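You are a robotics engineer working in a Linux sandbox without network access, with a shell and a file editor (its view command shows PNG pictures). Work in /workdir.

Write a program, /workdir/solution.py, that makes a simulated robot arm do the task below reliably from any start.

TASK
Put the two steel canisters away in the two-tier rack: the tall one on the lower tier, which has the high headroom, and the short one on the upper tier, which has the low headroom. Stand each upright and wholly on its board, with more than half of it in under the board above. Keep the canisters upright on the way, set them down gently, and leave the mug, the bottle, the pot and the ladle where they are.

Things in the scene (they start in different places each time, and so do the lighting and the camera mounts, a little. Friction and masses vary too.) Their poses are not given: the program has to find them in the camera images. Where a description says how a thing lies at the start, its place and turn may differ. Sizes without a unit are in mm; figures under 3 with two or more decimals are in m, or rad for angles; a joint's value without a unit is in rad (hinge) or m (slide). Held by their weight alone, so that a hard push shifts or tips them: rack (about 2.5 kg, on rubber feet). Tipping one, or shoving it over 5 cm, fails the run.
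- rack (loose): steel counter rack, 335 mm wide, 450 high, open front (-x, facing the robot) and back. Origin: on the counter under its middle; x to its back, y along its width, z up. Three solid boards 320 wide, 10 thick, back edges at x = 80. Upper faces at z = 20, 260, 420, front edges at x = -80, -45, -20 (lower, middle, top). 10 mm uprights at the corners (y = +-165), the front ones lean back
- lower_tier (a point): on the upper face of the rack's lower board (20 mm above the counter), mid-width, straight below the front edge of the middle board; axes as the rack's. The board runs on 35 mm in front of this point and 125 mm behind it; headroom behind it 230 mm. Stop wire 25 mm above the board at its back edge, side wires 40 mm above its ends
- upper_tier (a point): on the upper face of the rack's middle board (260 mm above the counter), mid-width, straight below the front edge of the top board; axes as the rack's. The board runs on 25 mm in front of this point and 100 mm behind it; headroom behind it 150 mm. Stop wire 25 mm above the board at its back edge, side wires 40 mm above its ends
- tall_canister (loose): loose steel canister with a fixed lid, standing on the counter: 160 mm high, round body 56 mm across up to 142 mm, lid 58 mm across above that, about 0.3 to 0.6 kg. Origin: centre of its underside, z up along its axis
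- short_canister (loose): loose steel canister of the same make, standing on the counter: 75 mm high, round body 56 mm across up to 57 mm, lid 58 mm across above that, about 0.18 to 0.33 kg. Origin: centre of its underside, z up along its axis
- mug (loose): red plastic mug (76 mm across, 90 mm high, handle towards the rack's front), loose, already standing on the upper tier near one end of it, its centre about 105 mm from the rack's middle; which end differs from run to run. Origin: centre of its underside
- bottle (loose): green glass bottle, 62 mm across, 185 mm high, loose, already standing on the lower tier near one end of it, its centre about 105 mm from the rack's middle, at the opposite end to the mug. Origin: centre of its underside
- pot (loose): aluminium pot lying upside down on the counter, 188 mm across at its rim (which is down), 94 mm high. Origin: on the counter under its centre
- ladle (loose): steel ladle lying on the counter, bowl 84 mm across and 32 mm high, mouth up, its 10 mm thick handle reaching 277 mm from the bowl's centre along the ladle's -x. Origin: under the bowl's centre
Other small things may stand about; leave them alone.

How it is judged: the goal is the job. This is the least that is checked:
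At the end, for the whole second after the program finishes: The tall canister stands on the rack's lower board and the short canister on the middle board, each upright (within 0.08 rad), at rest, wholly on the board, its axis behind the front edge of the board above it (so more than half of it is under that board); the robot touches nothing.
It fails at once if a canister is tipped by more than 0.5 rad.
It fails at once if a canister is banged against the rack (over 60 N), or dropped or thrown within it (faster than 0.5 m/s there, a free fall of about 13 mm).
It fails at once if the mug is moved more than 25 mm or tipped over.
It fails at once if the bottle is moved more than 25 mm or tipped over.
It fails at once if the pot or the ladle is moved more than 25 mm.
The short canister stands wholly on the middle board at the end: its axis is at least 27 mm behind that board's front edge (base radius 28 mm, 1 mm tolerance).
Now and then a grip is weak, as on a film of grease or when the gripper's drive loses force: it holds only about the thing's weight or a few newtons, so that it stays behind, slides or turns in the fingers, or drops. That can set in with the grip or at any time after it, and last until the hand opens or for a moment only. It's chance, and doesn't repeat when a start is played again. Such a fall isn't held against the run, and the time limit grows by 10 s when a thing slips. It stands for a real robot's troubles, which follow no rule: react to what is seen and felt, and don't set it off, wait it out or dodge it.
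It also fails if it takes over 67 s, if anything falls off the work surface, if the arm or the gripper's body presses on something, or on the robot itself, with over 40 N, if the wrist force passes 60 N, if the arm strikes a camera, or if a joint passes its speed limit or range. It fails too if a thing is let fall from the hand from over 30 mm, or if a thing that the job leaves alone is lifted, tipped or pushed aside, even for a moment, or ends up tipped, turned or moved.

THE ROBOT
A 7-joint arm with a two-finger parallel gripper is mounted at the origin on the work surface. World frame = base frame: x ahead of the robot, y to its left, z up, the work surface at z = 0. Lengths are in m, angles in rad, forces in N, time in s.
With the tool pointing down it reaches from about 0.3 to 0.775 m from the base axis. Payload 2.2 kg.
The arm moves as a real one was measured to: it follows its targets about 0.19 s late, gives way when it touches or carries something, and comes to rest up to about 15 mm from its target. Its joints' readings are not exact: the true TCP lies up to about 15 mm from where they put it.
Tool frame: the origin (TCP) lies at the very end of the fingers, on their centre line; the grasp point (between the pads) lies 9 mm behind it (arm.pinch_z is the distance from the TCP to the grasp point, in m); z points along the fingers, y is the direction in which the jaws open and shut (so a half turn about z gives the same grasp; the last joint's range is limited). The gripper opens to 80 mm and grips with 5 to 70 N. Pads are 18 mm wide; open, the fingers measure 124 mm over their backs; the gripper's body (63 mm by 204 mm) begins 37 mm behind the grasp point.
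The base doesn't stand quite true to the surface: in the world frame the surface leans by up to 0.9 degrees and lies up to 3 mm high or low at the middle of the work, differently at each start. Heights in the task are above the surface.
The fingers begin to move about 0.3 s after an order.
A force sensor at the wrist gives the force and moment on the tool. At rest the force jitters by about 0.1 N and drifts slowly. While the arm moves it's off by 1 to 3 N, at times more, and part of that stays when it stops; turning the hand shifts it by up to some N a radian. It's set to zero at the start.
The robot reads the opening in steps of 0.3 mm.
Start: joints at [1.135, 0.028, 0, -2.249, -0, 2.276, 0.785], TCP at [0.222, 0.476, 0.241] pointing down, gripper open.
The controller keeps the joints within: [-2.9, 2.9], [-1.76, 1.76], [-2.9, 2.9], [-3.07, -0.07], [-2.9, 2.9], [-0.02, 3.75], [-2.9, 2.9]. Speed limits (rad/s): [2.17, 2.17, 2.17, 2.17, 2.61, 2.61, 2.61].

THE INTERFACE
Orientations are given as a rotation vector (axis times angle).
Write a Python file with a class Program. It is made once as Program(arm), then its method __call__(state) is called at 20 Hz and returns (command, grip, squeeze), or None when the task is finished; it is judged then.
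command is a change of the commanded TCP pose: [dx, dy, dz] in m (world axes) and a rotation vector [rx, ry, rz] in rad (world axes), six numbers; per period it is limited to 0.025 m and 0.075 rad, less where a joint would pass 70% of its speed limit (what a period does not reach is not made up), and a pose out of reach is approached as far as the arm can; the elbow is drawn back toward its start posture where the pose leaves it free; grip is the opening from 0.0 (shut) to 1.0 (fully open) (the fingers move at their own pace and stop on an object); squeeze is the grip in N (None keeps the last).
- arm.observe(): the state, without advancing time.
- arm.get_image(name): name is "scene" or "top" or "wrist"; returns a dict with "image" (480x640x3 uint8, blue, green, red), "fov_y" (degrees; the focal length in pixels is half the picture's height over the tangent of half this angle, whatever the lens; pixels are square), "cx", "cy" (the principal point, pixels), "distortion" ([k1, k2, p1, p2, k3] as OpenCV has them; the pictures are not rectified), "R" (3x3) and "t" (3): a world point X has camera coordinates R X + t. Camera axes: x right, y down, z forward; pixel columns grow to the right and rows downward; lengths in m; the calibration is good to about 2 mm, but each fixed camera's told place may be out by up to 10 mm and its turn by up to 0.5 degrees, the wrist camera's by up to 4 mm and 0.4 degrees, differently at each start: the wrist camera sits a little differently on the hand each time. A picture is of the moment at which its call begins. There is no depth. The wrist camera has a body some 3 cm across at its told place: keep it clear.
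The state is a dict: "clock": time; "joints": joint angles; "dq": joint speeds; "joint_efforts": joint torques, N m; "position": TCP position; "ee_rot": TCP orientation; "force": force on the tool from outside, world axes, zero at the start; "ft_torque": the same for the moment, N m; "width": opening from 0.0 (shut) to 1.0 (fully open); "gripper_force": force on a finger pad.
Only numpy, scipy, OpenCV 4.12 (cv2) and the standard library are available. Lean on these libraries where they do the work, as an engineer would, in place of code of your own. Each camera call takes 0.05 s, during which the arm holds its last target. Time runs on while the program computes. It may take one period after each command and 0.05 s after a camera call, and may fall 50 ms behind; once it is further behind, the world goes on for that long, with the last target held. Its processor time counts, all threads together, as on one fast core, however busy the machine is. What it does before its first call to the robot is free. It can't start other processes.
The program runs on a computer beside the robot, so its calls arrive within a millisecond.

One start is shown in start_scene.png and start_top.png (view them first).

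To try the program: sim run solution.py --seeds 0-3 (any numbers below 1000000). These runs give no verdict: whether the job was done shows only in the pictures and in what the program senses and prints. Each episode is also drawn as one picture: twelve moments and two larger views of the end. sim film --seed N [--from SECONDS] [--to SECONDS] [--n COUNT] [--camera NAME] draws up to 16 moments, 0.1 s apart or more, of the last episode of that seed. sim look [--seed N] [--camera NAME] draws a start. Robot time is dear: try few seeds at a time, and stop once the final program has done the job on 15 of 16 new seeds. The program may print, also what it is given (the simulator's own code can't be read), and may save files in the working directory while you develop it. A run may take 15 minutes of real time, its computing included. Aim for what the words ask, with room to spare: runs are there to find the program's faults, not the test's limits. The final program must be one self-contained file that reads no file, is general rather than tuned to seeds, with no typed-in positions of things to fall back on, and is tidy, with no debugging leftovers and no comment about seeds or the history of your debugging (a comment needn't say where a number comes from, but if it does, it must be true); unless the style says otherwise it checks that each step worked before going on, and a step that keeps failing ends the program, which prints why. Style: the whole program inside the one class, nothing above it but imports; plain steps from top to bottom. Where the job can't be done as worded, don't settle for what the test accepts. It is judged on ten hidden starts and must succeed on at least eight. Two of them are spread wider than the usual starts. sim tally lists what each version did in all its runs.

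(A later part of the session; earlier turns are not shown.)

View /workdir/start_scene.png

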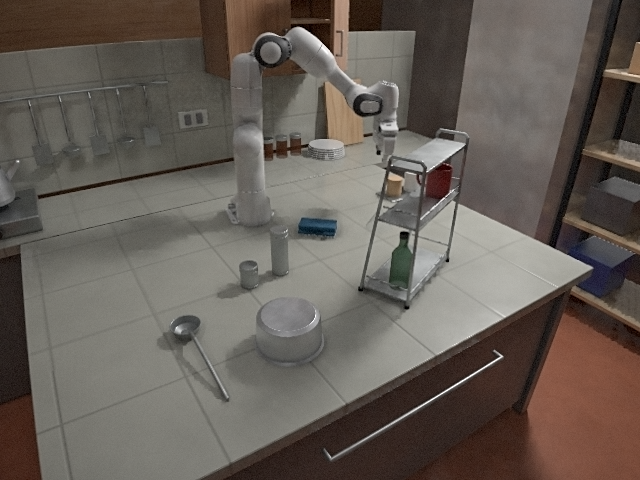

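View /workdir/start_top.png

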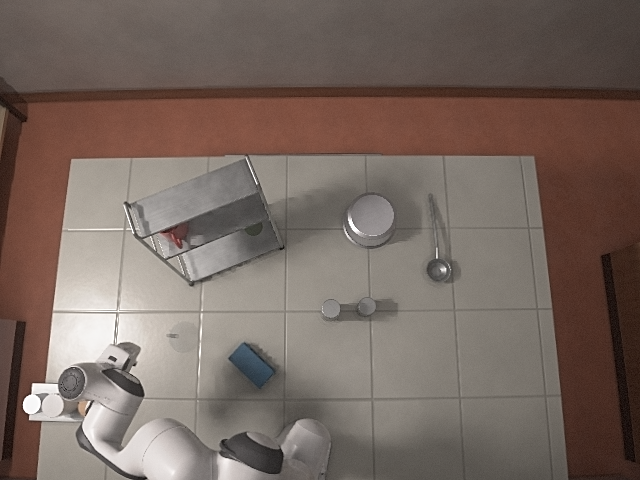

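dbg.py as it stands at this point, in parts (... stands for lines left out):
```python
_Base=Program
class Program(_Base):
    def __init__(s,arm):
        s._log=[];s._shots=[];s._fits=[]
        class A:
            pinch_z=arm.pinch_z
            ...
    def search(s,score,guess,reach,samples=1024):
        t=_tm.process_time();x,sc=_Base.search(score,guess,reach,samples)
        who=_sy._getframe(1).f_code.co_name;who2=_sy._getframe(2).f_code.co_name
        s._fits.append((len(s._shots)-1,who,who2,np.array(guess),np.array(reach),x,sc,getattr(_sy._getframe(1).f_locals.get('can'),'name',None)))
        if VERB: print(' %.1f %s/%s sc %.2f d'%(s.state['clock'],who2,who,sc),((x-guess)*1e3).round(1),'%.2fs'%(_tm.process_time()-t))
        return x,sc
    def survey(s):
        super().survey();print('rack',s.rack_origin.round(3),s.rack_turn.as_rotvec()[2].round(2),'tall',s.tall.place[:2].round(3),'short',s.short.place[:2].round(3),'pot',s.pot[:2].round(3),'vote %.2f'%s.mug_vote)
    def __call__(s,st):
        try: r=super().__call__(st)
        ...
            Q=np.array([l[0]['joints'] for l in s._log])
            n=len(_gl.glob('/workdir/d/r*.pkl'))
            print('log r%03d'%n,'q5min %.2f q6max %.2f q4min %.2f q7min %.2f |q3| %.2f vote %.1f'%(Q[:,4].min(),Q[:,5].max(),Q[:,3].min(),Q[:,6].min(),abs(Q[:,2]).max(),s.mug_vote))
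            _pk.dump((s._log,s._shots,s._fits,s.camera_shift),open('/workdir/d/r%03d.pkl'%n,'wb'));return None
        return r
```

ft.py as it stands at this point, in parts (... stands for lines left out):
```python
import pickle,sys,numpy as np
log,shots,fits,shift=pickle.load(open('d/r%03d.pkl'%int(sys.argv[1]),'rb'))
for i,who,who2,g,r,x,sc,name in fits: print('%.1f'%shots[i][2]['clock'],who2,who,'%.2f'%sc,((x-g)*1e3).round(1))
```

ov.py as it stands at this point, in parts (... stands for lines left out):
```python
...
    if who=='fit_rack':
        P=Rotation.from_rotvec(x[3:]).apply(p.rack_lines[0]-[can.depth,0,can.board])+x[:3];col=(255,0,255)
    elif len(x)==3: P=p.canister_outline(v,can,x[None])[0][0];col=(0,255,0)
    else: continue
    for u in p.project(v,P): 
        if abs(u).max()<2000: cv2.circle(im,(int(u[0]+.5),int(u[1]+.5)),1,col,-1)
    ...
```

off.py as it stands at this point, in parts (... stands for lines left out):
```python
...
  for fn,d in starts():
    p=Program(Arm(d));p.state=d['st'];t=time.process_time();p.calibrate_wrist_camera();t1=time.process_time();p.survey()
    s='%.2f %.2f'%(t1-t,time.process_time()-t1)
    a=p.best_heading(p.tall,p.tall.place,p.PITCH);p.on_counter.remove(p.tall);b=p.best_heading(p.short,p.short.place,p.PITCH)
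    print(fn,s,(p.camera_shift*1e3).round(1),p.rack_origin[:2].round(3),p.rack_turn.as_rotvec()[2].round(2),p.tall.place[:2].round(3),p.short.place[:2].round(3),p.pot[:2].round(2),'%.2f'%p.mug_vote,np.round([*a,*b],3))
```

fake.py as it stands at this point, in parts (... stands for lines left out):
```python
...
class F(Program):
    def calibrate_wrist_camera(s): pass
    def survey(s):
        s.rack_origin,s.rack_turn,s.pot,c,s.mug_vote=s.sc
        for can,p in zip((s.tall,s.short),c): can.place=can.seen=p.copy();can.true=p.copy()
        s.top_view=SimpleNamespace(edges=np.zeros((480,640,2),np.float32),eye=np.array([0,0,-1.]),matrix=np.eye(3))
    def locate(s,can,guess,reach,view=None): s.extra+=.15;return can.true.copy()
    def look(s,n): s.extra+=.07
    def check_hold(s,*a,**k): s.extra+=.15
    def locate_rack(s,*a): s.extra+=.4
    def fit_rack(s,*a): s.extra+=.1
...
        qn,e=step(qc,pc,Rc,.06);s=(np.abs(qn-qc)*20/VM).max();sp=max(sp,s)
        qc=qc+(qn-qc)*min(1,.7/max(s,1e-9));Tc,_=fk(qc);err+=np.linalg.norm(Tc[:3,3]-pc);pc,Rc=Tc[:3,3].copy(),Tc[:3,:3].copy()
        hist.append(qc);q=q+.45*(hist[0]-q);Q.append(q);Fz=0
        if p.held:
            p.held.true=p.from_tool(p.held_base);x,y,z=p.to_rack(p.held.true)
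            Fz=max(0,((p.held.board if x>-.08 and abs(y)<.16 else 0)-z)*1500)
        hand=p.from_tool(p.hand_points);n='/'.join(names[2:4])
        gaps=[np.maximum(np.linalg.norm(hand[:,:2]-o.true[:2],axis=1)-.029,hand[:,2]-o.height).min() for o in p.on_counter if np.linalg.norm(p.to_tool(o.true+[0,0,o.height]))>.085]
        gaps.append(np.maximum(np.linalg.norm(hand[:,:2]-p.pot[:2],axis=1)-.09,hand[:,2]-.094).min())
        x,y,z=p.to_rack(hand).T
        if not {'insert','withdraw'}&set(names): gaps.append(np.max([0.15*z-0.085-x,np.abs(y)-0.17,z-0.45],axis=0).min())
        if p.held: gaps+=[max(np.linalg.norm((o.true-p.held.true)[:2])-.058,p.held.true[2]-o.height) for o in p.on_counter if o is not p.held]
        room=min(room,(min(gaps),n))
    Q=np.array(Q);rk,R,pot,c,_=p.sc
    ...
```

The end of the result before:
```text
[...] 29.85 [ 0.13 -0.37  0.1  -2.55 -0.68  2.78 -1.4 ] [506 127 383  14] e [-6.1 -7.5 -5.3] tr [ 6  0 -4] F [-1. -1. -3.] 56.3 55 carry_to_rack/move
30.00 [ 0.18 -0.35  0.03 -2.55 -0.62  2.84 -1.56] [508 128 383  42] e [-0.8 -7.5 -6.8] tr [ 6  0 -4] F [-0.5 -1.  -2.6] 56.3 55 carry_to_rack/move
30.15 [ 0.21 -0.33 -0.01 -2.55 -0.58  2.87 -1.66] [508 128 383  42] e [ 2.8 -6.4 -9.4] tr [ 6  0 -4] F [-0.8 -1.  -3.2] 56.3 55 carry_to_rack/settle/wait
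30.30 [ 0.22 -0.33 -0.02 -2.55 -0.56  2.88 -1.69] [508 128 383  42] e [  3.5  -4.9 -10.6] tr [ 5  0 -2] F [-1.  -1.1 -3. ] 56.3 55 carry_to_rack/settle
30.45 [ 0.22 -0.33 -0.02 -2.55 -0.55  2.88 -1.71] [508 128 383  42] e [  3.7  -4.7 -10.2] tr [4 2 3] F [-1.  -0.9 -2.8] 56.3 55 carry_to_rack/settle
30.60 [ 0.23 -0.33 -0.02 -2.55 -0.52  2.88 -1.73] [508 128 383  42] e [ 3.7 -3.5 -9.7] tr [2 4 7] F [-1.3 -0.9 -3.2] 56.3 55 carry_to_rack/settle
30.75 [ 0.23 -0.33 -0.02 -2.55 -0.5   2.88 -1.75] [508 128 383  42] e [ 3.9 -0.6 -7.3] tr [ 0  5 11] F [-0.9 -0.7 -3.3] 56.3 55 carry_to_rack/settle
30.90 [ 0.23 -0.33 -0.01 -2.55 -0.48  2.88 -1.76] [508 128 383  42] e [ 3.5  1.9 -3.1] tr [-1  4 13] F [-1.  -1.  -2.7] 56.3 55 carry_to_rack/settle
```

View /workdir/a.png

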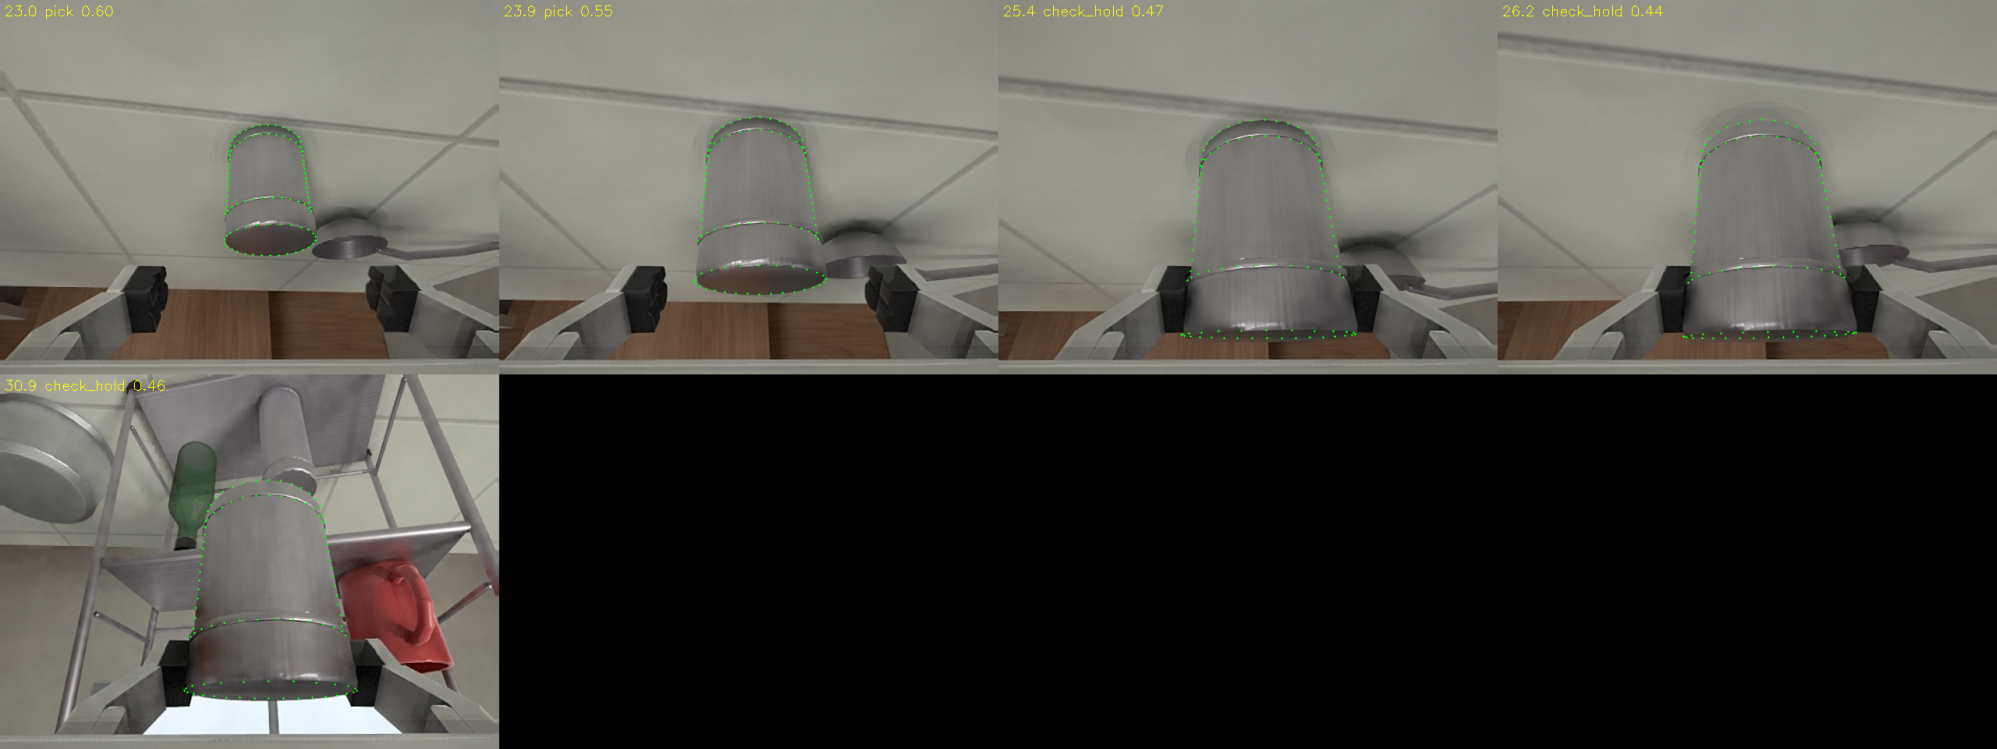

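```bash
cd /workdir; cat > t8.py <<'E'
import pickle,sys,numpy as np,cv2,glob
from solution import *
class A:
    pinch_z=.0088
    def observe(s): return s.st
    def get_image(s,n): return s.d
a=A();p=Program(a)
for fn in sorted(glob.glob('d/r*.pkl')):
  log,shots,fits,p.camera_shift=pickle.load(open(fn,'rb'))
  for i,who,who2,g,r,x,sc,name in fits:
    if who2!='check_hold': continue
    n,a.d,a.st=shots[i];v=p.look(n);can=getattr(p,name)
    o,turn=p.tool_pose();P,T=p.canister_outline(v,can,g[None]);piv=g+[0,0,can.height-.014];ax=turn.apply([0,1,0])
    def f(X,b):
        M=Rotation.from_rotvec(X[:,3:]*ax).as_matrix().transpose(0,2,1)
        return p.support(v,(P-piv)@M+piv+X[:,None,:3],T@M,b)
    y,s2=p.search(f,np.zeros(4),[.012,.012,.018,.2])
    d=p.to_tool(piv+y[:3]);R=Rotation.from_euler('Y',np.pi/2+p.angles(turn)[2])
    print(fn,name,'%.1f %.2f %.2f'%(a.st['clock'],sc,s2),(R.apply(d)*1e3).round(1),'tilt %.3f  vs hand %.3f'%(y[3],y[3]-p.angles(turn)[2]+p.PITCH))
E
python3 t8.py
```

```text
d/r001.pkl tall 7.0 0.52 0.52 [-1.4 -0.7  0.2] tilt -0.002  vs hand 0.003
d/r001.pkl tall 7.7 0.52 0.53 [-1.9 -0.2  0.2] tilt -0.001  vs hand -0.000
d/r001.pkl tall 11.2 0.52 0.54 [ 0.1  0.4 -0.4] tilt 0.010  vs hand 0.011
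d/r001.pkl tall 13.2 0.47 0.50 [ 1.1 -1.1 -0.8] tilt 0.018  vs hand 0.018
d/r001.pkl short 26.2 0.52 0.51 [ 0.1 -0.   0.5] tilt 0.029  vs hand 0.030
d/r001.pkl short 26.9 0.47 0.50 [-2.1  0.2  1.6] tilt -0.009  vs hand -0.006
d/r001.pkl short 31.4 0.50 0.51 [-1.2 -0.5  1.1] tilt -0.001  vs hand 0.005
d/r001.pkl short 33.1 0.53 0.53 [-0.8 -0.9  0.8] tilt 0.002  vs hand 0.009
d/r002.pkl tall 7.8 0.50 0.51 [-0.4  0.6 -0.5] tilt 0.008  vs hand 0.010
d/r002.pkl tall 8.7 0.42 0.43 [-1.   2.3 -1. ] tilt 0.001  vs hand 0.003
d/r002.pkl tall 13.6 0.50 0.53 [-3.7  0.2  0.9] tilt -0.015  vs hand -0.012
d/r002.pkl tall 15.7 0.43 0.43 [-3.2 -1.2  0.7] tilt -0.034  vs hand -0.009
d/r003.pkl tall 7.6 0.44 0.47 [-2.  -1.2  0. ] tilt -0.008  vs hand -0.007
d/r003.pkl tall 8.4 0.56 0.56 [-2.2 -0.6  0. ] tilt -0.004  vs hand -0.007
d/r003.pkl tall 12.9 0.44 0.48 [-3.1 -1.1  0.2] tilt -0.016  vs hand -0.012
d/r003.pkl tall 15.1 0.42 0.42 [ 0.2 -2.4 -1.9] tilt 0.013  vs hand 0.007
d/r004.pkl tall 7.6 0.40 0.40 [ 0.4 -1.8  0.2] tilt 0.004  vs hand 0.002
d/r004.pkl tall 8.5 0.42 0.42 [ 0.2 -1.3  0.2] tilt -0.000  vs hand -0.001
d/r004.pkl tall 12.3 0.39 0.43 [-8.2 -2.6  4.2] tilt -0.050  vs hand -0.053
d/r004.pkl tall 14.1 0.30 0.33 [ 7.2 -5.5 -3.7] tilt 0.031  vs hand 0.038
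d/r004.pkl short 26.3 0.48 0.52 [-1.5 -0.8  1.1] tilt -0.020  vs hand -0.023
d/r004.pkl short 27.2 0.46 0.52 [-1.4 -0.3  0.8] tilt -0.035  vs hand -0.028
d/r004.pkl short 32.3 0.42 0.42 [ 1.1 -1.5 -0.8] tilt -0.010  vs hand -0.003
d/r004.pkl short 34.3 0.43 0.46 [-1.  -1.2  0. ] tilt -0.049  vs hand -0.041
d/r005.pkl tall 7.2 0.55 0.56 [-1.8 -0.5  0.5] tilt -0.003  vs hand -0.001
d/r005.pkl tall 8.0 0.44 0.46 [ 2.7  1.3 -1.6] tilt 0.025  vs hand 0.027
d/r005.pkl tall 11.7 0.48 0.47 [ 3.3 -0.3 -1.6] tilt 0.027  vs hand 0.030
d/r005.pkl tall 13.4 0.49 0.51 [ 3.1  0.  -1.4] tilt 0.013  vs hand 0.029
d/r005.pkl short 26.1 0.53 0.53 [-0.3  0.1 -0.5] tilt 0.003  vs hand -0.698
d/r005.pkl short 26.9 0.39 0.40 [ 0.5  0.6 -2.8] tilt 0.003  vs hand -0.704
d/r005.pkl short 38.4 0.47 0.51 [-0.5  0.4  2.4] tilt 0.017  vs hand 0.016
d/r005.pkl short 39.2 0.45 0.46 [-0.5  1.   2. ] tilt 0.006  vs hand 0.010
d/r005.pkl short 44.7 0.49 0.49 [0.4 0.6 1.8] tilt 0.015  vs hand 0.033
d/r005.pkl short 46.9 0.56 0.56 [-1.3  0.2  2.9] tilt 0.002  vs hand 0.018
d/r006.pkl tall 7.2 0.47 0.48 [ 0.8 -1.8 -0.4] tilt -0.007  vs hand -0.017
d/r006.pkl tall 8.0 0.48 0.48 [-0.2 -1.3 -2.4] tilt -0.006  vs hand -0.014
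d/r006.pkl tall 11.1 0.46 0.48 [-0.  -1.1 -2.5] tilt -0.006  vs hand -0.014
d/r006.pkl tall 13.7 0.45 0.47 [ 1.9 -1.4 -2.8] tilt 0.009  vs hand 0.002
d/r006.pkl short 25.4 0.47 0.47 [-0.7 -1.  -0. ] tilt -0.005  vs hand -0.002
d/r006.pkl short 26.2 0.44 0.44 [-0.3 -0.3  0. ] tilt -0.004  vs hand 0.009
d/r006.pkl short 30.9 0.46 0.48 [-4.  -0.6 -5.1] tilt -0.017  vs hand -0.011
d/r007.pkl tall 7.9 0.52 0.54 [-0.9 -0.4  0.4] tilt 0.005  vs hand 0.006
d/r007.pkl tall 8.7 0.36 0.37 [-0.1  1.1 -0.4] tilt 0.015  vs hand 0.017
d/r007.pkl tall 13.3 0.54 0.53 [-0.9 -0.6  0.3] tilt 0.000  vs hand 0.006
d/r007.pkl tall 15.1 0.53 0.56 [-0.9  0.4  0.3] tilt -0.008  vs hand 0.006
d/r007.pkl short 26.4 0.54 0.55 [-1.6 -0.1  1.7] tilt 0.003  vs hand 0.001
d/r007.pkl short 27.2 0.48 0.49 [-2.6  0.3  2.5] tilt -0.021  vs hand -0.016
d/r007.pkl short 31.4 0.45 0.47 [-1.5  0.3  1.5] tilt -0.021  vs hand -0.003
d/r007.pkl short 33.8 0.52 0.55 [-1.3 -0.5  1.5] tilt -0.009  vs hand 0.005
```

```bash
cd /workdir; python3 - <<'E'
s=open('solution.py').read()
def between(a,b,new):
    global s
    i=s.index(a);j=s.index(b,i);s=s[:i]+new+s[j:]
def rep(a,b):
    global s
    assert s.count(a)==1,(s.count(a),a)
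    s=s.replace(a,b)
between('    PERIOD = 0.05','    # ------------------------------------------------------------------ frames','''    PERIOD = 0.05
    LAG = 0.2                     # of the arm behind its target
    ATTEMPTS = 4
    RADIUS = 0.029                # of a canister's lid
    GRIP_DEPTH = 0.014            # grasp point below the top of the lid
    SQUEEZE = 55.0
    PITCH = np.radians(50)
    TRAVEL_HEIGHT = 0.26          # of the grasp point
    TRAVEL_SKEW = -0.8            # heading less bearing that keeps the wrist off its singularity
    LANE = -0.18                  # rack x along which the hand travels past the rack
    SIDESTEP = 0.028              # from the rack's middle, away from the mug or the bottle
    BOARDS = ((0.02, -0.08), (0.26, -0.045), (0.42, -0.02))    # upper face z, front edge x

    def __init__(self, arm):
        self.arm = arm
        self.tall = self.canister("tall", height=0.160, tier=0, inset=0.014)
        self.short = self.canister("short", height=0.075, tier=1, inset=0.016)
        self.on_counter = [self.tall, self.short]
        self.rack_lines = self.rack_model()
        self.hand_points = self.hand_model()
        self.camera_shift = np.zeros(3)
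        self.mug_vote = 0.0
        self.grip = 1.0
        self.held = None
        self.steps = self.job()

    def canister(self, name, height, tier, inset):
        """A canister and its tier in the rack's frame; its axis is to end `inset` behind the edge above."""
        (board, front), (above, lip) = self.BOARDS[tier:tier + 2]
        return SimpleNamespace(name=name, height=height, board=board, front=front, lip=lip,
                               headroom=above - 0.01 - board, depth=lip + inset,
                               place=None,             # centre of its underside
                               offset=np.zeros(3))     # where the top camera puts it, less `place`

    def __call__(self, state):
        self.state = state
        command = next(self.steps, None)
        return None if command is None else (command, self.grip, self.SQUEEZE)

    # ------------------------------------------------------------------ the job

    def job(self):
        self.start_tracking()
        try:
            self.calibrate_wrist_camera()
            self.survey()
            order = [self.tall, self.short]
            if self.blocks_lower_tier(self.short.place):
                order.reverse()
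            for can in order:
                yield from self.put_away(can)
            print("Both canisters are put away.")
        except RuntimeError as error:
            print(f"Giving up: {error}.")

    def put_away(self, can):
        for attempt in range(self.ATTEMPTS):
            try:
                if attempt:
                    yield from self.recover(can)
                if not self.over_board(can, can.place):
                    yield from self.fetch(can)
                    yield from self.carry_to_rack(can)
                    yield from self.insert(can)
                elif not self.is_home(can):
                    yield from self.regrasp_on_board(can)
                    yield from self.insert(can)
                yield from self.back_away(can)
                self.inspect(can)
                self.on_counter.remove(can)
                return
            except RuntimeError as error:
                print(f"{self.state['clock']:.1f} s, {can.name} canister: {error}.")
        raise RuntimeError(f"the {can.name} canister failed {self.ATTEMPTS} times")

    def fetch(self, can):
        heading, room = self.best_heading(can, self.PITCH)
        if room < 0.018:
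            yield from self.move_to_open_ground(can)
            heading, _ = self.best_heading(can, self.PITCH)
        yield from self.pick(can, heading, self.PITCH)

    def move_to_open_ground(self, can):
        """Takes a hemmed-in canister from above and stands it where the pitched hand has room."""
        heading, room = self.best_heading(can, np.pi / 2)
        if room < 0:
            raise RuntimeError("the hand has no room to take it")
        shift = self.open_ground(can, heading) - (can.place + can.offset)
        yield from self.pick(can, heading, np.pi / 2)
        yield from self.move(self.pose + [*shift[:2], -0.008, 0, 0, 0], speed=0.15, force=7.0)
        yield from self.settle(0.005)
        yield from self.set_down(can, can.place[2])
        yield from self.back_away(can)

    def pick(self, can, heading, pitch):
        def pose(back):
            return self.grasp_pose(can, can.place, heading, pitch, back)

        path = [pose(0.075)]
        if np.linalg.norm(path[0][:3] - self.pose[:3]) > 0.07 or self.pose[5] < pitch - 0.2:
            above = self.raised(path[0])
            path = [*self.route(self.pose, above), above, *path]
        yield from self.move(*path, speed=0.38, turn=1.2)
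        yield from self.settle(0.008)
        found = self.locate(can, can.place, 0.035)
        can.place, can.offset = found, can.offset + can.place - found
        yield from self.move(pose(0.055), pose(0.03), speed=0.12, force=7.0)
        yield from self.settle(0.004)
        can.place = self.locate(can, can.place, 0.008)
        yield from self.take(can, pose(0.0), lift=0.022)

    def regrasp_on_board(self, can):
        grasp = self.grasp_pose(can, can.place, self.pose[3], self.PITCH)
        yield from self.move(grasp + [*self.rack.turn.apply([-0.035, 0, 0]), 0, 0, 0], speed=0.1, force=4.5)
        yield from self.settle(0.004)
        can.place = self.locate(can, can.place, 0.008)
        yield from self.take(can, self.grasp_pose(can, can.place, self.pose[3], self.PITCH), lift=0.007)

    def take(self, can, grasp, lift):
        """Closes the jaws on the lid, lifts a little and sees that the canister has come along."""
        yield from self.move(grasp, speed=0.08, force=4.5)
        yield from self.settle(0.002)
        self.empty_force = np.mean(self.forces, axis=0)[2]
        yield from self.set_jaws(0.0)
        if abs(self.opening() - 2 * self.RADIUS) > 0.006:
            raise RuntimeError("the jaws did not close on it")
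        if self.state["gripper_force"] < self.SQUEEZE / 3:
            raise RuntimeError("the jaws press too weakly")
        upright = self.tool().turn.inv() * Rotation.from_euler("Z", grasp[3])
        self.held = SimpleNamespace(origin=self.into(self.tool(), can.place), turn=upright, taken_at=grasp)
        self.measure_hold(can)
        yield from self.move(self.pose + [0, 0, lift, 0, 0, 0], speed=0.1)
        yield from self.wait(0.3)
        if self.measure_hold(can) > 0.005:
            raise RuntimeError("it slipped on lifting")

    def carry_to_rack(self, can):
        above = self.raised(self.pose)
        front = self.tier_pose(can, -0.135, 0.055, inside=False)
        yield from self.move(above, *self.route(above, front), front)
        yield from self.settle(0.008)
        self.locate_rack(can, 0.03)
        yield from self.move(self.tier_pose(can, can.depth - 0.05, 0.016), speed=0.1, turn=0.35, force=6.0)
        yield from self.settle(0.003)
        self.locate_rack(can, 0.008)

    def insert(self, can):
        """Slides the canister in just above its board and sets it down."""
        for _ in range(3):
            end = self.tier_pose(can, self.deepest(can, 0.006), 0.006)
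            yield from self.move(0.6 * self.pose + 0.4 * end + [0, 0, 0.6 * (end[2] - self.pose[2]), 0, 0, 0], end,
                                 speed=0.06, turn=0.2, force=4.5)
            yield from self.settle(0.0025)
            if self.measure_hold(can) < 0.004:
                break
        yield from self.set_down(can, self.out_of(self.rack, [can.depth, 0, can.board])[2])

    def set_down(self, can, surface):
        """Lowers the held canister until it is felt to stand on the surface at that height, and lets go."""
        carrying = np.mean(self.forces, axis=0)[2]
        standing = np.clip(self.empty_force - 1.0, carrying + 2.0, carrying + 4.0)
        for _ in range(100):
            gap = self.held_frame().origin[2] - surface
            if gap < -0.007 or min(self.forces[-1][2], self.forces[-2][2]) > standing:
                break
            yield from self.send(self.pose - [0, 0, 0.018 * self.PERIOD, 0, 0, 0])
        self.measure_hold(can)
        can.place = self.held_frame().origin
        if can.place[2] - surface > 0.01:
            raise RuntimeError("it was stopped above the surface")
        self.held = None
        self.stay(self.tool().origin[2] - 0.001)
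        yield from self.set_jaws(1.0)

    def back_away(self, can):
        """Draws the open hand off the canister, to where the wrist camera sees all of it."""
        if np.linalg.norm(self.into(self.tool(), can.place + [0, 0, can.height])) > 0.06:
            return
        x, y, _ = self.into(self.rack, self.pose[:3])
        if x > -0.11 and abs(y) < 0.12:
            step = self.rack.turn.apply([-0.075, 0, 0.025])
        else:
            step = self.orientation(self.pose).apply([0, 0, -0.075])
        yield from self.move(self.pose + [*step, 0, 0, 0], speed=0.14)
        yield from self.wait(0.3)

    def inspect(self, can):
        view = self.look("wrist")
        can.place = self.locate(can, can.place, 0.012, view)
        self.fit_rack(view, can, 0.008)
        inset = 1000 * (self.into(self.rack, can.place)[0] - can.lip)
        if not self.is_home(can):
            raise RuntimeError(f"it stands only {inset:.0f} mm behind the edge above")
        print(f"{self.state['clock']:.1f} s, {can.name} canister: stands {inset:.0f} mm behind the edge above.")

    def recover(self, can):
        """After a failed step: empties the hand and finds out where the canister stands."""
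        if self.held:
            can.place = self.held_frame().origin
            if self.opening() > 0.05:
                yield from self.put_back(can)
            self.held = None
        self.stay(self.tool().origin[2])
        yield from self.set_jaws(1.0)
        yield from self.back_away(can)
        beneath = self.into(self.rack, can.place)
        beneath[2] = can.board if self.over_board(can, can.place) else 0.0
        try:
            can.place = self.locate(can, self.out_of(self.rack, beneath), 0.03)
        except RuntimeError:
            yield from self.search_counter(can)

    def put_back(self, can):
        """Stands the held canister on its board if it is over it, or else where it was taken from."""
        if self.over_board(can, can.place):
            yield from self.set_down(can, self.out_of(self.rack, [can.depth, 0, can.board])[2])
            return
        start = self.held.taken_at
        surface = start[2] - can.height + self.GRIP_DEPTH
        if np.linalg.norm(start[:2] - self.pose[:2]) > 0.02:
            clear = self.into(self.rack, self.pose[:3])
            clear[0] = min(clear[0], -0.135)
            clear, above = np.r_[self.out_of(self.rack, clear), self.pose[3:]], self.raised(start)
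            yield from self.move(clear, *self.route(clear, above), above, start + [0, 0, 0.035, 0, 0, 0])
            yield from self.settle(0.005)
        yield from self.set_down(can, surface)

    def search_counter(self, can):
        """Swings the arm out of the fixed cameras' way and looks for the lost canister."""
        aside = np.r_[0.45 * np.cos(1.1), 0.45 * np.sin(1.1), 0.33, 1.1 + self.TRAVEL_SKEW, 0, self.PITCH]
        yield from self.move(*self.route(self.pose, aside), speed=0.38, turn=1.2)
        yield from self.wait(0.2)
        self.top_view = self.look("top")
        places, scores = self.canister_map(can, self.top_view, self.look("scene"))
        for other in self.on_counter:
            if other is not can:
                scores[np.linalg.norm((places - other.place - other.offset)[:, :2], axis=1) < 0.05] = -1
        can.place, can.offset = places[np.argmax(scores)], np.zeros(3)
        if scores.max() < 0.5:
            raise RuntimeError("it is not seen standing on the counter")

    # ------------------------------------------------------------------ planning

    def grasp_pose(self, can, place, heading, pitch, back=0.0):
        pose = np.r_[place + [0, 0, can.height - self.GRIP_DEPTH], heading, 0, pitch]
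        pose[:3] -= self.orientation(pose).apply([0, 0, back])
        return pose

    def raised(self, pose):
        return np.r_[pose[:2], max(pose[2], self.TRAVEL_HEIGHT - 0.02), pose[3:]]

    def route(self, start, end):
        """Poses that swing the hand round the base from near `start` to near `end`."""
        start, end = self.lane_pose(start), self.lane_pose(end)
        poses = np.linspace(start, end, 5)
        reach = np.linspace(np.linalg.norm(start[:2]), np.linalg.norm(end[:2]), 5)
        poses[:, :2] *= (reach / np.linalg.norm(poses[:, :2], axis=1))[:, None]
        return [self.lane_pose(pose) for pose in poses]

    def lane_pose(self, pose):
        """The pose near `pose` from which the hand can travel sideways past everything."""
        point = self.into(self.rack, np.r_[pose[:2], max(pose[2], self.TRAVEL_HEIGHT)])
        point[0] = min(point[0], self.LANE)
        point = self.out_of(self.rack, point)
        return np.r_[point, min(pose[3], self.bearing(point) + self.TRAVEL_SKEW), 0, pose[5]]

    def tier_pose(self, can, depth, lift, inside=True):
        """The pose that holds the canister upright, `lift` above its board, its axis at rack x = `depth`."""
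        away = np.sign(self.mug_vote) * (1 if can is self.tall else -1)
        base = self.out_of(self.rack, [depth, away * self.SIDESTEP if inside else 0, can.board + lift])
        # The wrist runs out of range when the hand heads left of its bearing, so it is turned back a little.
        skew = self.rack.turn.as_euler("ZXY")[0] - self.bearing(base)
        easing = np.clip(skew - 0.05, 0, 0.06) if inside else np.clip(skew + 0.2, 0, 0.3)
        turn = self.rack.turn * Rotation.from_euler("Z", -easing) * self.held.turn.inv()
        return np.r_[base - turn.apply(self.held.origin), self.angles(turn)]

    def deepest(self, can, lift):
        """The rack x to take the canister to: as planned, or less if the hand would near the board above."""
        pitch = self.angles(self.held.turn.inv())[2]
        ahead, _, height = self.held.turn.inv().apply(-self.held.origin)
        clearance = 0.0315 + 0.007
        limit = can.lip - ahead + ((can.headroom - lift - height) * np.cos(pitch) - clearance) / np.sin(pitch)
        return np.clip(limit, can.front + 0.018, can.depth)

    def best_heading(self, can, pitch):
        """The heading to grasp with, among those the wrist can take, and the room it leaves."""
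        place = can.place + can.offset
        skews = np.arange(-1.5, -0.25, 0.1) if pitch == self.PITCH else np.arange(-2.9, 0.25, 0.1)
        rooms = np.array([self.room(can, place, self.bearing(place) + skew, pitch) for skew in skews])
        best = np.argmax(np.minimum(rooms, 0.045) - 0.01 * np.abs(skews - self.TRAVEL_SKEW))
        return self.bearing(place) + skews[best], rooms[best]

    def room(self, can, place, heading, pitch):
        """The least distance from the hand, coming in to grasp, to the rack, the pot and the other canister."""
        pose = self.grasp_pose(can, np.r_[place[:2], 0], heading, pitch)
        sweep = np.vstack([self.hand_points - [0, 0, back] for back in (0, 0.04, 0.085)])
        hand = self.orientation(pose).apply(sweep) + pose[:3]
        round_things = [(self.pot, 0.09, 0.094)]
        round_things += [(other.place + other.offset, self.RADIUS, other.height)
                         for other in self.on_counter if other is not can]
        gaps = [np.maximum(np.linalg.norm(hand[:, :2] - centre[:2], axis=1) - radius, hand[:, 2] - height)
                for centre, radius, height in round_things]
        x, y, z = self.into(self.rack_from_top, hand).T
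        gaps.append(np.max([0.15 * z - 0.09 - x, np.abs(y) - 0.172, z - 0.45], axis=0))
        return np.min(gaps)

    def open_ground(self, can, heading):
        """The nearest bare spot with room both for this grasp from above and for a pitched one."""
        spots = self.grid(np.arange(0.4, 0.6, 0.025), np.arange(-0.35, 0.1, 0.025), [0])
        patch = self.grid(*[np.linspace(-0.045, 0.045, 15)] * 2, [0])
        pixels = self.project(self.top_view, spots[:, None] + patch).astype(np.float32)
        edges = cv2.remap(np.linalg.norm(self.top_view.edges, axis=2), pixels, None, cv2.INTER_LINEAR)
        start = np.r_[(can.place + can.offset)[:2], 0]
        for spot in spots[np.argsort(np.linalg.norm(spots - start, axis=1) + 2 * edges.mean(axis=1))]:
            if (0.44 < np.linalg.norm(spot) < 0.6 and not self.blocks_lower_tier(spot)
                    and self.room(can, spot, self.bearing(spot) + self.TRAVEL_SKEW, self.PITCH) > 0.035
                    and all(self.room(can, point, heading, np.pi / 2) > 0
                            for point in np.linspace(start, spot, 6)[1:])):
                return spot
        raise RuntimeError("there is no open ground to move it to")

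    def blocks_lower_tier(self, place):
        x, y, _ = self.into(self.rack, place)
        return x > self.LANE - 0.08 and abs(y) < 0.13

    def over_board(self, can, place):
        x, y, z = self.into(self.rack, place)
        return x > can.front + 0.008 and abs(y) < 0.13 and z > can.board - 0.02

    def is_home(self, can):
        x, _, z = self.into(self.rack, can.place)
        return x > can.lip + 0.007 and abs(z - can.board) < 0.008

    # ------------------------------------------------------------------ moving

    def start_tracking(self):
        tool = self.tool()
        self.pose = np.r_[tool.origin, self.angles(tool.turn)]
        self.ordered = SimpleNamespace(origin=np.array(self.state["position"]), turn=tool.turn)
        self.targets = deque([np.r_[self.state["clock"], self.pose]], maxlen=10)
        self.forces = deque([self.state["force"]] * 4, maxlen=4)
        self.trim = np.zeros(6)

    def error_to(self, pose):
        tool = self.tool()
        return np.r_[pose[:3] - tool.origin, (self.orientation(pose) * tool.turn.inv()).as_rotvec()]

    def send(self, pose):
        """One period with `pose` as the target, with PI feedback against the joints' friction and sag."""
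        self.pose = pose
        self.targets.append(np.r_[self.state["clock"], pose])
        times, *columns = np.transpose(self.targets)
        due = np.array([np.interp(self.state["clock"] - self.LAG, times, column) for column in columns])
        limit = np.repeat([0.01, 0.03], 3)
        error = np.clip(self.error_to(due), -limit, limit)
        self.trim = np.clip(self.trim + 0.18 * error, -5 * limit, 5 * limit)
        correction = self.trim + 0.6 * error
        turn = Rotation.from_rotvec(correction[3:]) * self.orientation(pose)
        tip = pose[:3] + correction[:3] + turn.apply([0, 0, self.arm.pinch_z])
        command = np.r_[tip - self.ordered.origin, (turn * self.ordered.turn.inv()).as_rotvec()]
        command /= max(1, np.linalg.norm(command[:3]) / 0.025, np.linalg.norm(command[3:]) / 0.075)
        self.ordered.origin = self.ordered.origin + command[:3]
        self.ordered.turn = Rotation.from_rotvec(command[3:]) * self.ordered.turn
        yield command
        self.forces.append(self.state["force"])
        if self.held and self.opening() < 0.05:
            raise RuntimeError("it left the jaws")

    def stay(self, height):
        """Makes the place where the hand has come to, at that height, its target."""
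        self.pose = np.r_[self.tool().origin[:2], height, self.pose[3:]]
        self.targets.clear()

    def wait(self, seconds):
        for _ in range(round(seconds / self.PERIOD)):
            yield from self.send(self.pose)

    def move(self, *poses, speed=0.25, turn=0.9, force=12.0):
        """Follows straight legs through `poses`, corners rounded; stops at an unexpected force."""
        path = np.array([self.pose, *poses])
        legs = np.diff(path, axis=0)
        lengths = np.hypot(np.linalg.norm(legs[:, :3], axis=1) / speed, np.linalg.norm(legs[:, 3:], axis=1) / turn)
        times = np.r_[0, np.cumsum(lengths + 1e-6)]
        window = 9 if speed > 0.15 else 3
        ticks = np.arange(1 - window // 2, times[-1] / self.PERIOD + window // 2 + 1) * self.PERIOD
        track = np.array([np.interp(ticks, times, values) for values in path.T]).T
        rest = np.mean(self.forces, axis=0)
        for pose in ndimage.uniform_filter1d(track, window, axis=0, mode="nearest"):
            yield from self.send(pose)
            change = np.mean(self.forces, axis=0) - rest
            change[2] = min(change[2], 0) if self.held else change[2]    # a slipping canister only lightens the hand
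            if np.linalg.norm(change) > force:
                raise RuntimeError("the hand met something")

    def settle(self, tolerance):
        """Waits until the arm's readings agree with the pose asked for."""
        yield from self.wait(0.15)
        for _ in range(30):
            yield from self.send(self.pose)
            error = self.error_to(self.pose)
            if np.linalg.norm(error[:3]) < tolerance and np.linalg.norm(error[3:]) < 0.01 + 4 * tolerance:
                return
        if np.linalg.norm(error[:3]) > tolerance + 0.003:
            raise RuntimeError("the arm did not reach its target")

    def set_jaws(self, grip):
        """Opens the jaws fully, or shuts them until they stop."""
        self.grip = grip
        for _ in range(40):
            before = self.opening()
            if grip and before > 0.077:
                return
            yield from self.wait(0.1)
            if not grip and before < 0.075 and before - self.opening() < 0.0005:
                return
        raise RuntimeError("the jaws did not finish moving")

''')
between('    def tool_pose(self):','    # ------------------------------------------------------------------ finding things','''    @staticmethod
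    def bearing(point):
        return np.arctan2(point[1], point[0])

    @staticmethod
    def into(frame, points):
        return frame.turn.inv().apply(points - frame.origin)

    @staticmethod
    def out_of(frame, points):
        return frame.origin + frame.turn.apply(points)

    def tool(self):
        """The hand's frame, its origin at the grasp point."""
        turn = Rotation.from_rotvec(self.state["ee_rot"])
        return SimpleNamespace(origin=self.state["position"] - turn.apply([0, 0, self.arm.pinch_z]), turn=turn)

    def held_frame(self):
        """The held canister's frame: origin under it, z along its axis, y along the jaws' travel."""
        tool = self.tool()
        return SimpleNamespace(origin=self.out_of(tool, self.held.origin), turn=tool.turn * self.held.turn)

    def opening(self):
        return 0.08 * self.state["width"]

''')
rep('''        turn = self.tool_pose()[1]
        points, directions = self.from_tool(points), turn.apply(directions)
''','''        view = self.seen_from(self.tool(), view)
''')
rep('-turn.inv().apply(shift)','-shift')
rep('''        self.rack_origin, self.rack_turn = pose[:3], Rotation.from_rotvec(pose[3:])
''','''        self.rack = self.rack_from_top = SimpleNamespace(origin=pose[:3], turn=Rotation.from_rotvec(pose[3:]))
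''')
rep('can.place = can.seen = places[index]','can.place = places[index]')
rep('self.to_rack(places).T','self.into(self.rack_from_top, places).T')
rep('self.from_rack(patch + centre)','self.out_of(self.rack, patch + centre)')
between('        if score < 0.2:','    # ------------------------------------------------------------------ matching','''        if score < 0.3:
            raise RuntimeError("it is not standing where it was expected")
        return place

    def measure_hold(self, can, view=None):
        """Measures anew how the canister sits in the hand; returns how far its underside has moved."""
        view = self.seen_from(self.held_frame(), view or self.look("wrist"))
        pads = np.array([0, 0, can.height - self.GRIP_DEPTH])
        points, directions = self.canister_outline(view, can, np.zeros((1, 3)))

        def score(moves, blur):
            turns = Rotation.from_rotvec(moves[:, 3:] * [0, 1, 0]).as_matrix().transpose(0, 2, 1)
            return self.support(view, (points - pads) @ turns + pads + moves[:, None, :3], directions @ turns, blur)

        move, best = self.search(score, np.array([0, 0, -0.008, 0]), [0.008, 0.008, 0.014, 0])
        if np.linalg.norm(move) > 0.003 or best < 0.35:
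            turned, better = self.search(score, np.array([0, 0, -0.008, 0]), [0.008, 0.006, 0.014, 0.3], samples=4096)
            if better > best + 0.05 and abs(turned[3]) > 0.05:
                move, best = turned, better
        if best < 0.2:
            raise RuntimeError("it is not seen in the jaws")
        tilt = Rotation.from_euler("Y", move[3])
        shift = pads + move[:3] - tilt.apply(pads)
        self.held.origin, self.held.turn = self.out_of(self.held, shift), self.held.turn * tilt
        return np.linalg.norm(shift)

    def locate_rack(self, can, reach):
        """Measures the hold and finds the rack in the same wrist picture."""
        view = self.look("wrist")
        slip = self.measure_hold(can, view)
        if slip > 0.004:
            print(f"{self.state['clock']:.1f} s, {can.name} canister: moved {1000 * slip:.0f} mm in the jaws.")
        near = self.seen_from(self.held_frame(), view)
        outline = self.project(near, self.canister_outline(near, can, np.zeros((1, 3)))[0][0])
        hidden = np.zeros(view.edges.shape[:2], np.uint8)
        cv2.fillConvexPoly(hidden, cv2.convexHull(outline.astype(np.int32)), 1)
        view.edges[cv2.dilate(hidden, np.ones((11, 11))) > 0] = 0
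        self.fit_rack(view, can, reach)
        self.vote_on_mug(view)

    def fit_rack(self, view, can, reach):
        """Corrects the rack's frame from the part of a wrist picture that the fingers leave free."""
        fingertips = int(self.project(view, self.out_of(self.tool(), [0.008, 0, 0.006]))[1])
        view.edges[fingertips - 3:] = 0
        view.blurred.clear()
        pivot = np.array([can.depth, 0, can.board])
        guess = np.r_[self.out_of(self.rack, pivot), self.rack.turn.as_rotvec()]
        tilt = 0.01 + 0.7 * reach
        pose, score = self.search(lambda poses, blur: self.rack_support(view, poses, pivot, blur),
                                  guess, [reach] * 3 + [tilt, tilt, 1.5 * tilt], samples=2048 if reach > 0.01 else 512)
        if score < 0.07:
            raise RuntimeError("the rack is not where it was expected")
        turn = Rotation.from_rotvec(pose[3:])
        self.rack = SimpleNamespace(origin=pose[:3] - turn.apply(pivot), turn=turn)

''')
rep('self.tool_pose()[1].apply(self.camera_shift)','self.tool().turn.apply(self.camera_shift)')
rep('''    @staticmethod
    def project(''','''    def seen_from(self, frame, view):
        """The same picture, for points given in that frame."""
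        return SimpleNamespace(**{**vars(view), "eye": self.into(frame, view.eye),
                                  "matrix": view.matrix @ frame.turn.as_matrix()})

    @staticmethod
    def project(''')
open('solution.py','w').write(s)

d=open('dbg.py').read().replace('s.rack_origin','s.rack.origin').replace('s.rack_turn','s.rack.turn')
d=d.replace("getattr(_sy._getframe(1).f_locals.get('can'),'name',None)))","getattr(_sy._getframe(1).f_locals.get('can'),'name',None)));s._holds.append(s.held and s.held_frame())").replace("s._log=[];","s._log=[];s._holds=[];").replace("s._fits,s.camera_shift)","s._fits,s.camera_shift,s._holds)")
open('dbg.py','w').write(d)
for f in ('ov.py','ft.py'):
    d=open(f).read().replace("log,shots,fits,shift=","log,shots,fits,shift,holds=")
    if f=='ov.py':
        d=d.replace("for i,who,who2,g,r,x,sc,name in fits:","for (i,who,who2,g,r,x,sc,name),h in zip(fits,holds):").replace("    else: continue","""    else:
        pads=np.array([0,0,can.height-.014]);P=p.out_of(h,Rotation.from_euler('Y',x[3]).apply(p.canister_outline(p.seen_from(h,v),can,np.zeros((1,3)))[0][0]-pads)+pads+x[:3]);col=(0,255,255) if r[3] else (0,255,0)""")
    open(f,'w').write(d)
d=open('off.py').read().replace('p.rack_origin','p.rack.origin').replace('p.rack_turn','p.rack.turn').replace('p.tall,p.tall.place,','p.tall,').replace('p.short,p.short.place,','p.short,');open('off.py','w').write(d)
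d=open('fake.py').read()
d=d.replace("s.rack_origin,s.rack_turn,s.pot,c,s.mug_vote=s.sc","o,t,s.pot,c,s.mug_vote=s.sc;s.rack=s.rack_from_top=SimpleNamespace(origin=o,turn=t)").replace("def check_hold(s,*a,**k): s.extra+=.15","def measure_hold(s,*a,**k): s.extra+=.12;return 0")
d=d.replace("p.held.true=p.from_tool(p.held_base);x,y,z=p.to_rack(p.held.true)","hc.true=p.held_frame().origin;x,y,z=p.into(p.rack,hc.true)").replace("        if p.held:\n","        hc=p.held and min(p.on_counter,key=lambda o:np.linalg.norm(o.true-p.held_frame().origin))\n        if p.held:\n").replace("p.held.board","hc.board").replace("p.held.true","hc.true").replace("is not p.held","is not hc")
d=d.replace("p.from_tool(p.hand_points)","p.out_of(p.tool(),p.hand_points)").replace("p.to_tool(o.true","p.into(p.tool(),o.true").replace("p.to_rack(hand)","p.into(p.rack,hand)").replace("{'insert','withdraw'}&set(names)","({'insert','back_away'}&set(names) or (p.held and p.into(p.rack,hc.true)[0]>-.13) or 'room'==n)")
open('fake.py','w').write(d)
E
export OMP_NUM_THREADS=1; python3 fake.py 0 16 2>&1; python3 fake.py 100 124 2>&1
```

```text
0 t33 st0 sp0.59 lost0 m0.58 q3 0.4 room 23 fetch/pick dl-0.31 r0.73 [ 0.56 -0.29] [ 0.58 -0.14] 
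1 t31 st0 sp0.49 lost0 m0.48 q3 0.3 room 35 fetch/pick dl-0.30 r0.72 [ 0.51 -0.03] [ 0.51 -0.14] 
2 t42 st0 sp3.77 lost82 m0.01 q3 2.1 room 25 fetch/pick dl0.09 r0.66 [ 0.56 -0.28] [ 0.45 -0.25] 
3 t39 st0 sp1.85 lost45 m0.01 q3 1.8 room 27 fetch/pick dl0.10 r0.65 [ 0.51 -0.17] [ 0.47 -0.07] 
4 t42 st0 sp1.82 lost88 m0.01 q3 1.8 room 21 fetch/pick dl0.16 r0.65 [ 0.56 -0.34] [ 0.59 -0.15] 
5 t33 st0 sp0.53 lost0 m0.57 q3 0.4 room 35 fetch/pick dl-0.13 r0.72 [ 0.5 -0.2] [ 0.45 -0.34] 
6 t40 st1 sp1.09 lost11 m0.35 q3 0.3 room 31 fetch/move_to_open_ground dl0.01 r0.70 [ 0.52 -0.06] [ 0.53 -0.32] 
7 t33 st0 sp0.58 lost0 m0.50 q3 0.4 room 29 fetch/pick dl-0.06 r0.72 [ 0.58 -0.36] [ 0.57 -0.04] 
8 t33 st0 sp0.45 lost0 m0.55 q3 0.4 room 35 fetch/pick dl-0.25 r0.71 [ 0.5  -0.18] [ 0.5  -0.32] 
9 t34 st0 sp0.78 lost5 m0.31 q3 0.3 room 23 fetch/pick dl0.03 r0.70 [ 0.59 -0.02] [ 0.59 -0.35] 
10 t31 st0 sp0.58 lost0 m0.37 q3 0.3 room 35 fetch/pick dl-0.19 r0.73 [0.57 0.01] [ 0.46 -0.06] 
11 t31 st0 sp0.77 lost1 m0.35 q3 0.4 room 18 fetch/pick dl-0.04 r0.67 [ 0.59 -0.33] [0.46 0.02] 
12 t30 st0 sp0.54 lost0 m0.34 q3 0.3 room 25 carry_to_rack/move dl-0.29 r0.70 [ 0.48 -0.09] [ 0.46 -0.  ] 
13 t33 st0 sp0.78 lost3 m0.49 q3 0.3 room 28 fetch/pick dl-0.15 r0.70 [ 0.53 -0.07] [ 0.6  -0.35] 
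14 t32 st0 sp0.94 lost18 m0.30 q3 0.3 room 35 fetch/pick dl0.05 r0.70 [ 0.53 -0.06] [ 0.55 -0.17] 
15 t32 st0 sp0.99 lost27 m0.37 q3 0.3 room 35 fetch/pick dl-0.19 r0.72 [ 0.46 -0.07] [ 0.5  -0.18] 
100 t31 st0 sp1.86 lost42 m0.01 q3 1.1 room 31 fetch/pick dl0.22 r0.71 [0.48 0.06] [ 0.59 -0.05] 
101 t42 st1 sp1.50 lost18 m0.34 q3 0.4 room 7 fetch/move_to_open_ground dl0.00 r0.69 [0.46 0.04] [ 0.6  -0.06] 
102 t34 st0 sp0.87 lost11 m0.20 q3 0.4 room 35 fetch/pick dl0.08 r0.72 [ 0.41 -0.01] [ 0.54 -0.38] 
103 t42 st1 sp1.43 lost25 m0.31 q3 0.5 room 29 fetch/pick dl-0.15 r0.62 [ 0.46 -0.18] [ 0.55 -0.31] 
104 t31 st0 sp0.54 lost0 m0.47 q3 0.3 room 27 carry_to_rack/move dl-0.27 r0.73 [ 0.58 -0.02] [ 0.5  -0.07] 
105 t30 st0 sp0.44 lost0 m0.32 q3 0.2 room 36 fetch/pick dl-0.45 r0.75 [0.45 0.07] [ 0.53 -0.09] 
106 t35 st0 sp0.80 lost5 m0.33 q3 0.5 room 29 fetch/pick dl-0.37 r0.66 [ 0.47 -0.43] [ 0.57 -0.22] 
107 t42 st1 sp1.11 lost10 m0.37 q3 0.6 room 33 fetch/move_to_open_ground dl-0.05 r0.70 [ 0.42 -0.21] [ 0.64 -0.36] 
108 t35 st0 sp0.73 lost0 m0.37 q3 0.3 room 19 fetch/pick dl-0.04 r0.70 [ 0.64 -0.35] [ 0.48 -0.33] 
109 t34 st0 sp0.82 lost5 m0.49 q3 0.4 room 35 fetch/pick dl-0.05 r0.72 [ 0.45 -0.37] [ 0.52 -0.13] 
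110 t32 st0 sp0.99 lost9 m0.22 q3 0.4 room 25 fetch/pick dl0.16 r0.69 [ 0.6  -0.23] [ 0.55 -0.12] 
111 t54 st1 sp1.62 lost66 m0.01 q3 1.9 room 26 fetch/move_to_open_ground dl0.06 r0.63 [0.43 0.02] [ 0.63 -0.31] 
112 t33 st0 sp0.98 lost26 m0.41 q3 0.3 room 28 fetch/pick dl-0.05 r0.69 [0.52 0.04] [ 0.46 -0.27] 
113 t48 st1 sp2.09 lost27 m0.01 q3 2.1 room 12 fetch/move_to_open_ground dl0.01 r0.70 [ 0.47 -0.02] [0.6  0.02] 
114 t31 st0 sp1.38 lost50 m0.28 q3 0.3 room 29 fetch/pick dl0.04 r0.68 [ 0.55 -0.2 ] [0.52 0.08] 
115 t32 st0 sp0.52 lost0 m0.27 q3 0.3 room 35 fetch/pick dl-0.07 r0.71 [ 0.43 -0.08] [ 0.5  -0.33] 
116 t42 st0 sp1.59 lost41 m0.01 q3 1.9 room 20 fetch/pick dl0.23 r0.67 [ 0.6 -0.4] [ 0.4  -0.26] 
117 t32 st0 sp1.07 lost10 m0.30 q3 0.4 room 31 fetch/pick dl0.13 r0.70 [ 0.47 -0.04] [ 0.49 -0.35] 
118 t31 st0 sp0.92 lost20 m0.09 q3 0.4 room 18 fetch/pick dl0.20 r0.70 [0.42 0.08] [ 0.54 -0.24] 
119 t34 st0 sp5.53 lost74 m0.01 q3 2.1 room 26 fetch/pick dl0.29 r0.70 [ 0.55 -0.24] [ 0.43 -0.35] 
120 t30 st0 sp0.87 lost4 m0.41 q3 0.3 room 32 fetch/pick dl-0.02 r0.69 [ 0.54 -0.13] [0.49 0.13] 
121 t42 st1 sp1.33 lost11 m0.50 q3 0.4 room 29 fetch/pick dl-0.10 r0.68 [ 0.6 -0.1] [ 0.57 -0.31] 
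122 t29 st0 sp0.98 lost8 m0.24 q3 0.3 room 35 carry_to_rack/move dl0.00 r0.69 [0.52 0.  ] [0.42 0.08] 
123 t42 st1 sp0.73 lost0 m0.61 q3 0.3 room 31 fetch/move_to_open_ground dl-0.19 r0.72 [ 0.58 -0.08] [ 0.62 -0.32]
```

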